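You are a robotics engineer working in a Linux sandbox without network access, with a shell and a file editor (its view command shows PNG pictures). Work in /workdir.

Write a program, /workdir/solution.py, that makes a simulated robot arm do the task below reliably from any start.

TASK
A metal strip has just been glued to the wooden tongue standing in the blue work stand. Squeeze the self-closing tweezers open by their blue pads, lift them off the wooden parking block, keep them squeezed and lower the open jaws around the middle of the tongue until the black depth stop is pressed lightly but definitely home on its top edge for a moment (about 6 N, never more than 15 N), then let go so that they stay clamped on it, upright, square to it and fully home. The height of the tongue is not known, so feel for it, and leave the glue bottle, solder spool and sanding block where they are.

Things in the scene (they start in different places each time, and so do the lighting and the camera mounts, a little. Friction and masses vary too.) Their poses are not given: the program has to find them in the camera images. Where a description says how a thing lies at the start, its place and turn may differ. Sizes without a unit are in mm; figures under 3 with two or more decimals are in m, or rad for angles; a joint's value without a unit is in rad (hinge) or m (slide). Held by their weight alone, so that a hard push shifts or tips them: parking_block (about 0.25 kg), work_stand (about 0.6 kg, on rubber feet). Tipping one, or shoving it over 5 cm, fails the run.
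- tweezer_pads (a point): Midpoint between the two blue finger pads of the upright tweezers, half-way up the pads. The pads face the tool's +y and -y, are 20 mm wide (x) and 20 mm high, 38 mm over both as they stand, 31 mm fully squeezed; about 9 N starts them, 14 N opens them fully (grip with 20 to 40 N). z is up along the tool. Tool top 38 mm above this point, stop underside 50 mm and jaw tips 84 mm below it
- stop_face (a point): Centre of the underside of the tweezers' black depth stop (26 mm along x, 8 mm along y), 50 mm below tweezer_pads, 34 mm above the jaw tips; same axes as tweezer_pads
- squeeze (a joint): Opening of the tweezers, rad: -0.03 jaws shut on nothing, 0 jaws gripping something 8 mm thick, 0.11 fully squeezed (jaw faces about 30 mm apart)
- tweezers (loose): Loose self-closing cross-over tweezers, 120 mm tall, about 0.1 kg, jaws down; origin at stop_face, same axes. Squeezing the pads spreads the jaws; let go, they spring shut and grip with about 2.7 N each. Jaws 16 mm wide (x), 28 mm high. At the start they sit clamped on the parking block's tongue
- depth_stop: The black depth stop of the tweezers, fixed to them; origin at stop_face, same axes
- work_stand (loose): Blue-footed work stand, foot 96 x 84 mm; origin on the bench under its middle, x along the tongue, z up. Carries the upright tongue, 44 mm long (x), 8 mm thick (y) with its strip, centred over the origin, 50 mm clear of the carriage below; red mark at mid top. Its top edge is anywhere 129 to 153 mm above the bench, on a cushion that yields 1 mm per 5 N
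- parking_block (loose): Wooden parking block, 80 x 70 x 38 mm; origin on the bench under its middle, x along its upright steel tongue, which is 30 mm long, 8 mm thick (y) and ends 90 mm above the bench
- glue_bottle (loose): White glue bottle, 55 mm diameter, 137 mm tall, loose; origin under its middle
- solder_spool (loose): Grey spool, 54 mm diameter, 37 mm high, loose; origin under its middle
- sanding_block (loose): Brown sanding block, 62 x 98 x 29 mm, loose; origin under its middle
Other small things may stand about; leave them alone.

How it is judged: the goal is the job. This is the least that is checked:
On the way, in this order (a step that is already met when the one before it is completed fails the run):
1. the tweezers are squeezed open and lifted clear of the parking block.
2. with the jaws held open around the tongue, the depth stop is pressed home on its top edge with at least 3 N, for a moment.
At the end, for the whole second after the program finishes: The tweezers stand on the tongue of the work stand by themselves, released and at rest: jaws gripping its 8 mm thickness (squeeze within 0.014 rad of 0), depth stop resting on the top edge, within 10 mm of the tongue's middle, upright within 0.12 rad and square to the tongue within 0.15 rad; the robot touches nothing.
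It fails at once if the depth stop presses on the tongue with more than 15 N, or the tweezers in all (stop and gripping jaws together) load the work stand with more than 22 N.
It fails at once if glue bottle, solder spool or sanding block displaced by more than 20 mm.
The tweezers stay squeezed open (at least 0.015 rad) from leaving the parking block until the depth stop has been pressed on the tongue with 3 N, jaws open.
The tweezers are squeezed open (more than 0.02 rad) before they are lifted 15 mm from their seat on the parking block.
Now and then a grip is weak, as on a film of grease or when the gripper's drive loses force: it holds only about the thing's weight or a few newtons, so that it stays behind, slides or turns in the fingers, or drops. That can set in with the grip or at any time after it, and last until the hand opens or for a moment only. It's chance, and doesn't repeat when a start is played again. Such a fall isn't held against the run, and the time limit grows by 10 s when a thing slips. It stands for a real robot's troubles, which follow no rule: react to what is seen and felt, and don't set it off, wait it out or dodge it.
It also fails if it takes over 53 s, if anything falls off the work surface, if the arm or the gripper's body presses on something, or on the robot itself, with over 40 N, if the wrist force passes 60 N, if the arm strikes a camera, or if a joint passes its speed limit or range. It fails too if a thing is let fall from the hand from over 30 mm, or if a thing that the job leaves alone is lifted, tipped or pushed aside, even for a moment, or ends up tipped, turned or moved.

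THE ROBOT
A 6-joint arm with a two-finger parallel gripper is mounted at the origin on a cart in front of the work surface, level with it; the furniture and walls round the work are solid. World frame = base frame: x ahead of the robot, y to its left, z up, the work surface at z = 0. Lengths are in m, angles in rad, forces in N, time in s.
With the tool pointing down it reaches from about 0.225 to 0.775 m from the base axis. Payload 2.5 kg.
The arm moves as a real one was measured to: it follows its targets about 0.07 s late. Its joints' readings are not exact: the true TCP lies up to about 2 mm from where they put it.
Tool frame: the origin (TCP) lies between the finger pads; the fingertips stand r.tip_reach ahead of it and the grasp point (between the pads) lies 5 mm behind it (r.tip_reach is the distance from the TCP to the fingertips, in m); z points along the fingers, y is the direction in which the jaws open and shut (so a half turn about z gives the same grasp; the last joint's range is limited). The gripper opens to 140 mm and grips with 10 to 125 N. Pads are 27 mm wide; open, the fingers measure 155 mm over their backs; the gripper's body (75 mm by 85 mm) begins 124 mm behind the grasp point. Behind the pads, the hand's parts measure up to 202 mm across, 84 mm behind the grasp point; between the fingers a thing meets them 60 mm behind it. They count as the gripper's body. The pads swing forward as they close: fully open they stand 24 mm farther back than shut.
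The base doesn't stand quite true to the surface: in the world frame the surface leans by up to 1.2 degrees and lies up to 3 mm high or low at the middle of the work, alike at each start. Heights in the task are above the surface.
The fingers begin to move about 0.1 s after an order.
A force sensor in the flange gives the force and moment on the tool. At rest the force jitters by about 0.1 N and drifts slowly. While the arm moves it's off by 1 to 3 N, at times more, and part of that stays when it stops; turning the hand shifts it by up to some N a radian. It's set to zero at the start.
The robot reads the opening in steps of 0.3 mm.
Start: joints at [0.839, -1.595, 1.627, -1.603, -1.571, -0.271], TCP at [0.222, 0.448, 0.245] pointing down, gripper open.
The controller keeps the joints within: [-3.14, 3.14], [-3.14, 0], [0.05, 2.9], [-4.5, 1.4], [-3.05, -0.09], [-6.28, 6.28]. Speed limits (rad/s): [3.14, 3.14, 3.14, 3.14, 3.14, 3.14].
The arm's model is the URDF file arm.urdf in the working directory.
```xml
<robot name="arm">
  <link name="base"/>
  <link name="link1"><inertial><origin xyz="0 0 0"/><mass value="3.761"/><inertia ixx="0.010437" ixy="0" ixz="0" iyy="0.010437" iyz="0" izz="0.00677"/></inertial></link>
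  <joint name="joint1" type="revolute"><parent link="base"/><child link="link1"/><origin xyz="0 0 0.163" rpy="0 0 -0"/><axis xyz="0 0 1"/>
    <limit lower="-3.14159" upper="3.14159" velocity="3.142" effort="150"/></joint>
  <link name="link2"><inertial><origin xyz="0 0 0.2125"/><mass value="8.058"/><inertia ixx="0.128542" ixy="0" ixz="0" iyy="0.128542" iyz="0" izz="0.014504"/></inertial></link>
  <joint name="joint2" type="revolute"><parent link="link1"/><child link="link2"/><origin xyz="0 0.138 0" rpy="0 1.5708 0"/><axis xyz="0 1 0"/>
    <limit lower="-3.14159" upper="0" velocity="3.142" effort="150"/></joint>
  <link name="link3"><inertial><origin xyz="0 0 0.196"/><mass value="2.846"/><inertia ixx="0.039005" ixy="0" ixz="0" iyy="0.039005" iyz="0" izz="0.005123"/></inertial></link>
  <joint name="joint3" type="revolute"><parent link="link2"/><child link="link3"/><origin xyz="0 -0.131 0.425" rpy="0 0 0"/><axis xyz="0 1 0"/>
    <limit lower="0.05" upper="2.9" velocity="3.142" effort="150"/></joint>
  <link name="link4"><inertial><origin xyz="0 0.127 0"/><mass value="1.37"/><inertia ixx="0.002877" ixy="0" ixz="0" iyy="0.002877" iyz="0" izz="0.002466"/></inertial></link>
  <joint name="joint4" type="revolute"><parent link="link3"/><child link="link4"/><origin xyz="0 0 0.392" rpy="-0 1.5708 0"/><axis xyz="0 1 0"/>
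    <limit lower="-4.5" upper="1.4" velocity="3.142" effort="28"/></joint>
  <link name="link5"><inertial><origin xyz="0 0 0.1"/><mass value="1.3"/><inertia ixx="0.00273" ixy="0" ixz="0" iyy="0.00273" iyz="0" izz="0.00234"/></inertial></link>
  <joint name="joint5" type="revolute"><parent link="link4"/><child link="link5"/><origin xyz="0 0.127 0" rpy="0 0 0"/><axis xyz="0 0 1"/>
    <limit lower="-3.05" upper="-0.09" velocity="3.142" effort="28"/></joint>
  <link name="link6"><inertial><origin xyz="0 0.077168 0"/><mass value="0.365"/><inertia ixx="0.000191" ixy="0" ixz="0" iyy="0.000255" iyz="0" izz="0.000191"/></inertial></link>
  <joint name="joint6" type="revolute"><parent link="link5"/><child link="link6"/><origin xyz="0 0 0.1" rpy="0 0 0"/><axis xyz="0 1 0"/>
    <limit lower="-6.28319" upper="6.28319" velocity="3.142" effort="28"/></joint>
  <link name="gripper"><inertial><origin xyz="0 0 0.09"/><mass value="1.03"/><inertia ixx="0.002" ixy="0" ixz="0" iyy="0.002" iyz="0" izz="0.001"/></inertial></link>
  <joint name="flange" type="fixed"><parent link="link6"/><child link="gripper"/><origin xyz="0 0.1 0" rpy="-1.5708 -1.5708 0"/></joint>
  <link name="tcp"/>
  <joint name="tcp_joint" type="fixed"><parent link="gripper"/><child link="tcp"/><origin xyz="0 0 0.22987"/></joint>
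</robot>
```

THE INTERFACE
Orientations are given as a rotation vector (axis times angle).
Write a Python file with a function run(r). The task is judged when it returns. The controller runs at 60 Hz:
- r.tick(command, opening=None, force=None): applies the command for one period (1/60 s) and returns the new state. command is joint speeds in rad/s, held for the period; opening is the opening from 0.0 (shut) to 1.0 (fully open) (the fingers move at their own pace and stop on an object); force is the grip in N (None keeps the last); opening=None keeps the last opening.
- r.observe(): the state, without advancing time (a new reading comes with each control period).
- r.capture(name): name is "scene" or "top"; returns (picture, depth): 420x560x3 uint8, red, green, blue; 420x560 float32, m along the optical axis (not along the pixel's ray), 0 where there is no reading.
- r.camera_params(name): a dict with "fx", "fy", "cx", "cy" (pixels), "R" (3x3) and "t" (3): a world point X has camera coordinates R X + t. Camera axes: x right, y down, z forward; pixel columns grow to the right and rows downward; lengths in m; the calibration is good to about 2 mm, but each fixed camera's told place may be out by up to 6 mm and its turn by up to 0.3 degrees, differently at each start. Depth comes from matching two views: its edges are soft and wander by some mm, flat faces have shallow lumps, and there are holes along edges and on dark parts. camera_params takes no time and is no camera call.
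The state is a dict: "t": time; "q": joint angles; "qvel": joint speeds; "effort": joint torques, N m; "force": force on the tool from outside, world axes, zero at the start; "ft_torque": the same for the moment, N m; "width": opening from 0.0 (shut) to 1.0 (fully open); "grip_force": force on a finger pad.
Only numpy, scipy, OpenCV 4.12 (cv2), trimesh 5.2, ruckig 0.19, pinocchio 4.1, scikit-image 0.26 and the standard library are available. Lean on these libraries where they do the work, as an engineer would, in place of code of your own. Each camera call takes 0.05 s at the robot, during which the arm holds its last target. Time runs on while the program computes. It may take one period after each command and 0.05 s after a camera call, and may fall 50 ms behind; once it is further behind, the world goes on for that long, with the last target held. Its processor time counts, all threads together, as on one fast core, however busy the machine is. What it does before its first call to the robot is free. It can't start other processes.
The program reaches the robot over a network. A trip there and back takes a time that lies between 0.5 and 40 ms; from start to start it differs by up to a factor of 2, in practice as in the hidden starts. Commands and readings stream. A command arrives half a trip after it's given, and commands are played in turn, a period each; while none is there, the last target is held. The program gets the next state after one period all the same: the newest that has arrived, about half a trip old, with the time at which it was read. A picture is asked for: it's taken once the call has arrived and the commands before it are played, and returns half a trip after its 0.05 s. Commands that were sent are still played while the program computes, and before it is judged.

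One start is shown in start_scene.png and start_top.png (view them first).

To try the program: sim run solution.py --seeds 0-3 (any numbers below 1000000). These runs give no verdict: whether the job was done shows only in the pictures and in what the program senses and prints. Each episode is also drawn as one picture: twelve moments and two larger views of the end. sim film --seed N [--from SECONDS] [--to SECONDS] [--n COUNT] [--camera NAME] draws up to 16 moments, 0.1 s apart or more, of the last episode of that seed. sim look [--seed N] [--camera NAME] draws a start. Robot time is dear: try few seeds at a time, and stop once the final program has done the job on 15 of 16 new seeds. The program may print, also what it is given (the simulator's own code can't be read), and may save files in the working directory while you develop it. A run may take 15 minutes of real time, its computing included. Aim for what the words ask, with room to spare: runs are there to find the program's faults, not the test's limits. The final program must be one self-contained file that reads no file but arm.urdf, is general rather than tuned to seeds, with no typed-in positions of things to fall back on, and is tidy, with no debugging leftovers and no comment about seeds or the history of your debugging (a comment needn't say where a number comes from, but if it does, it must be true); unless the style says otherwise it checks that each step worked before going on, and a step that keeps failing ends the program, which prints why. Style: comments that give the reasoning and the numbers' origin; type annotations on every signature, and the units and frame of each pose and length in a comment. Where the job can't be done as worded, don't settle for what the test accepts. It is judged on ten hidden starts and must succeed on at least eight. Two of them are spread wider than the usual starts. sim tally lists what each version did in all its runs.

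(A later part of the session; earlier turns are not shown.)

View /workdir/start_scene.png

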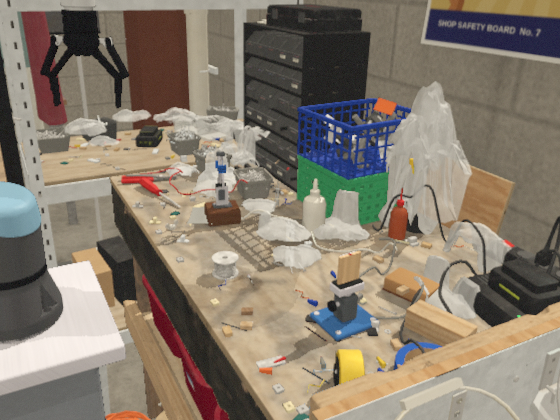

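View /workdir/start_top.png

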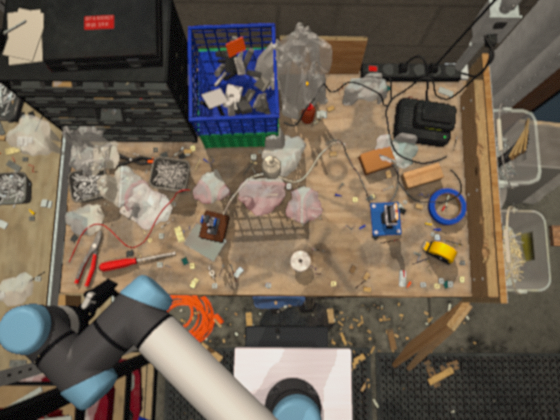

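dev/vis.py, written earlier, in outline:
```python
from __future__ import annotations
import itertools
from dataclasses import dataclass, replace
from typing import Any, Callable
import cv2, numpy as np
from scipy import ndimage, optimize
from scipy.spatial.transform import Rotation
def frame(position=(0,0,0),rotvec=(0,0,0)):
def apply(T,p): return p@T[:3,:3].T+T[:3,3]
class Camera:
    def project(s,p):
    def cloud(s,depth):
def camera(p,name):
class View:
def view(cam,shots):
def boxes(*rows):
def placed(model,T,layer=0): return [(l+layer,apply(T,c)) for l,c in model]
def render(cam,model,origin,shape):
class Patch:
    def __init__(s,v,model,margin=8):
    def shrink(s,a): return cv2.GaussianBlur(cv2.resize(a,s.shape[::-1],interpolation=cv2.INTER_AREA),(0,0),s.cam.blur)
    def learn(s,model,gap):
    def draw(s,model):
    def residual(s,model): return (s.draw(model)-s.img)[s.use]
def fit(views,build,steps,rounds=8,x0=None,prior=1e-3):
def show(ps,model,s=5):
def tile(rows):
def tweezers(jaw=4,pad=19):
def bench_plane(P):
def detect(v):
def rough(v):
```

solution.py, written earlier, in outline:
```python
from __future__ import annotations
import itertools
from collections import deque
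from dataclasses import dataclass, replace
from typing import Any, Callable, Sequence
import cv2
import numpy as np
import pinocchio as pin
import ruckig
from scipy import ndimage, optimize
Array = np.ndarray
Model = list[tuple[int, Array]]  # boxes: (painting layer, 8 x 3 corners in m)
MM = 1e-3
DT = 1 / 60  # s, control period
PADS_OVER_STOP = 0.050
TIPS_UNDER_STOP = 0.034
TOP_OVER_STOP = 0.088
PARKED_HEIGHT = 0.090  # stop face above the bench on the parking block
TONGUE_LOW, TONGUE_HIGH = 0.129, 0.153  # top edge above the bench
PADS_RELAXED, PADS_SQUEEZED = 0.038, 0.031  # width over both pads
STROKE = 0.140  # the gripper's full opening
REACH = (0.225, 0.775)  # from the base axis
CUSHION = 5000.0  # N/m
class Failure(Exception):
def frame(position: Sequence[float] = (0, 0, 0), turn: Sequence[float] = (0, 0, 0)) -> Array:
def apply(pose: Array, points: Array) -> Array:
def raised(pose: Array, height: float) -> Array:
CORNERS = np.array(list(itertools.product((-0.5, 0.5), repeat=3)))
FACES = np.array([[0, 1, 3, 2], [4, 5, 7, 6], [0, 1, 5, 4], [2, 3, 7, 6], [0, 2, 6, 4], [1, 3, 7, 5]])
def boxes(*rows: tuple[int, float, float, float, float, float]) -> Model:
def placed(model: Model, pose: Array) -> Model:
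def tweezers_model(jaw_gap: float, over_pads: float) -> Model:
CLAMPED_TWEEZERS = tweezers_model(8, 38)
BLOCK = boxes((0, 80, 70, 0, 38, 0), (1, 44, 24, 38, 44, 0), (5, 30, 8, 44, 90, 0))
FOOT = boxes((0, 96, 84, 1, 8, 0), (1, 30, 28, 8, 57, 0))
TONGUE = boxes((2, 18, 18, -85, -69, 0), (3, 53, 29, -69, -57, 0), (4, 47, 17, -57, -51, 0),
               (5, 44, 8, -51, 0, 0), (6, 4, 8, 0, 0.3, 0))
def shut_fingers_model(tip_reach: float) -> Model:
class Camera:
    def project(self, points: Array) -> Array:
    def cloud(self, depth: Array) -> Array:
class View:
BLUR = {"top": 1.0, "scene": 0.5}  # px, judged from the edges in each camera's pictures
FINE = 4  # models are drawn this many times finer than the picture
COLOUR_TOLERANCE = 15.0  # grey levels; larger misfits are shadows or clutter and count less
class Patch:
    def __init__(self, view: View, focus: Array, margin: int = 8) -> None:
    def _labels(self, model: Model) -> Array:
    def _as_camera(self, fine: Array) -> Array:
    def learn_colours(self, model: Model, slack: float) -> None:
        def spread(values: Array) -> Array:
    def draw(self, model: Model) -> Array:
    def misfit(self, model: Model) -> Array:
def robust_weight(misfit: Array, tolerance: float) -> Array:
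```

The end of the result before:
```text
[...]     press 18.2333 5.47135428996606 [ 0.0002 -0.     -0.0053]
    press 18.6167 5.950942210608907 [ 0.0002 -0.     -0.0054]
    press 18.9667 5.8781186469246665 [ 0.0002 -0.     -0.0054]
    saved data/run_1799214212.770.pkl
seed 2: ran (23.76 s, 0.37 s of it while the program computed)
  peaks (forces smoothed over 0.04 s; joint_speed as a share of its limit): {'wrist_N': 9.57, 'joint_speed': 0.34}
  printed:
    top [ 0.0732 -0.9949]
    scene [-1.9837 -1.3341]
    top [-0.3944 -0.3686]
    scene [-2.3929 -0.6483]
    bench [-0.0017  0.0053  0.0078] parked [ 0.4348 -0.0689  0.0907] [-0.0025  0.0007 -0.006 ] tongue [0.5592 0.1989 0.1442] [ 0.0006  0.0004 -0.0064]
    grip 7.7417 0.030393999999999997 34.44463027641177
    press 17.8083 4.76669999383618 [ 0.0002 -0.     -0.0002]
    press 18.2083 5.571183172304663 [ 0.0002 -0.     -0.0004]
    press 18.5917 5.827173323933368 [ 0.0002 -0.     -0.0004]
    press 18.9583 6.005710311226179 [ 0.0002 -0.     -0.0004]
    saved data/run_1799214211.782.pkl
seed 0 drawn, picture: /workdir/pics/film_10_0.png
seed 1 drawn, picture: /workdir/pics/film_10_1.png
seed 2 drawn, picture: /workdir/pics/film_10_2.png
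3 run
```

```bash
cd /workdir; cat > dev/replay.py <<'E'
import sys;sys.path[:0]=['dev','.']
import pickle,numpy as np,cv2,glob
import solution as S
from vis import show,tile
class Replay:
    tip_reach=.014
    def __init__(s,f):
        s.d=pickle.load(open(f,'rb'));s.caps=[e for e in s.d['ev'] if e[0]=='cap'];s.ticks=[e for e in s.d['ev'] if e[0]=='tick']
    def observe(s):return s.caps[0][1]
    def camera_params(s,n):return s.d['par'][n]
def views(f):
    r=Replay(f);arm=S.Arm(r);eyes=S.Eyes(r);out=[]
    for _,st,n,(c,d) in r.caps: out.append((n,st,arm._pose_at(st['q']),S.View(eyes.cameras[n],c.astype(np.float32),d)))
    return r,arm,eyes,out
def crop(v,p,h=60,w=40,s=3):
    u,vv=v.camera.project(p).astype(int);im=np.pad(v.colour,((100,100),(100,100),(0,0)));return cv2.resize(im[vv+100-h:vv+100+h,u+100-w:u+100+w,::-1].astype(np.uint8),None,fx=s,fy=s,interpolation=cv2.INTER_CUBIC)
def setup(f):
    r,arm,eyes,o=views(f)
    first={n:S.replace(o[i][3],colour=(o[i][3].colour+o[i+1][3].colour)/2) for n,i in(('top',0),('scene',2))}
    seen={n:[] for n in first}
    for n,st,T,v in o[4:8]:
        px=S.find_fingertips(S.replace(v,backdrop=first[n].colour),T,.014)
        if px is not None: seen[n].append((T[:3,3],px))
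    for n in first:
        eyes.cameras[n]=S.corrected(eyes.cameras[n],*map(np.array,zip(*seen[n])));first[n]=S.replace(first[n],camera=eyes.cameras[n])
    o=[(n,st,T,S.replace(v,camera=eyes.cameras[n],backdrop=first[n].colour)) for n,st,T,v in o]
    return r,arm,first,o
if __name__=='__main__':
    rows=[];rows2=[]
    for f in sorted(glob.glob('data/run_*'))[-3:]:
        S.DBG.clear();r,arm,first,o=setup(f)
        b=S.find_bench(first['top']);p,t=S.spot_things(first['top'],b);p=S.fit_parked(first.values(),p);t=S.fit_tongue(first.values(),t,b)
        rows.append(sum([show([a],m,3) for a,m in S.DBG],[]))
        rows2.append([crop(v,T[:3,3]-[0,0,.05]) for n,st,T,v in o[8:-2]]+[crop(o[-2][3],t[:3,3]),crop(o[-1][3],t[:3,3],30,20,6)])
    cv2.imwrite('a.png',tile(rows));cv2.imwrite('b.png',tile(rows2))
E
python3 dev/replay.py
```

View /workdir/a.png

View /workdir/b.png

```text
Traceback (most recent call last):
  File "/workdir/dev/replay.py", line 33, in <module>
    rows.append(sum([show([a],m,3) for a,m in S.DBG],[]))
                     ~~~~^^^^^^^^^
  File "/workdir/dev/vis.py", line 92, in show
    a=np.hstack([p.img,np.where(p.use[...,None],p.draw(model),p.img*.5)]);a=cv2.resize(np.clip(a,0,255).astype(np.uint8)[...,::-1],None,fx=s,fy=s,interpolation=cv2.INTER_NEAREST);o.append(a)
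                 ^^^^^
AttributeError: 'Patch' object has no attribute 'img'
```

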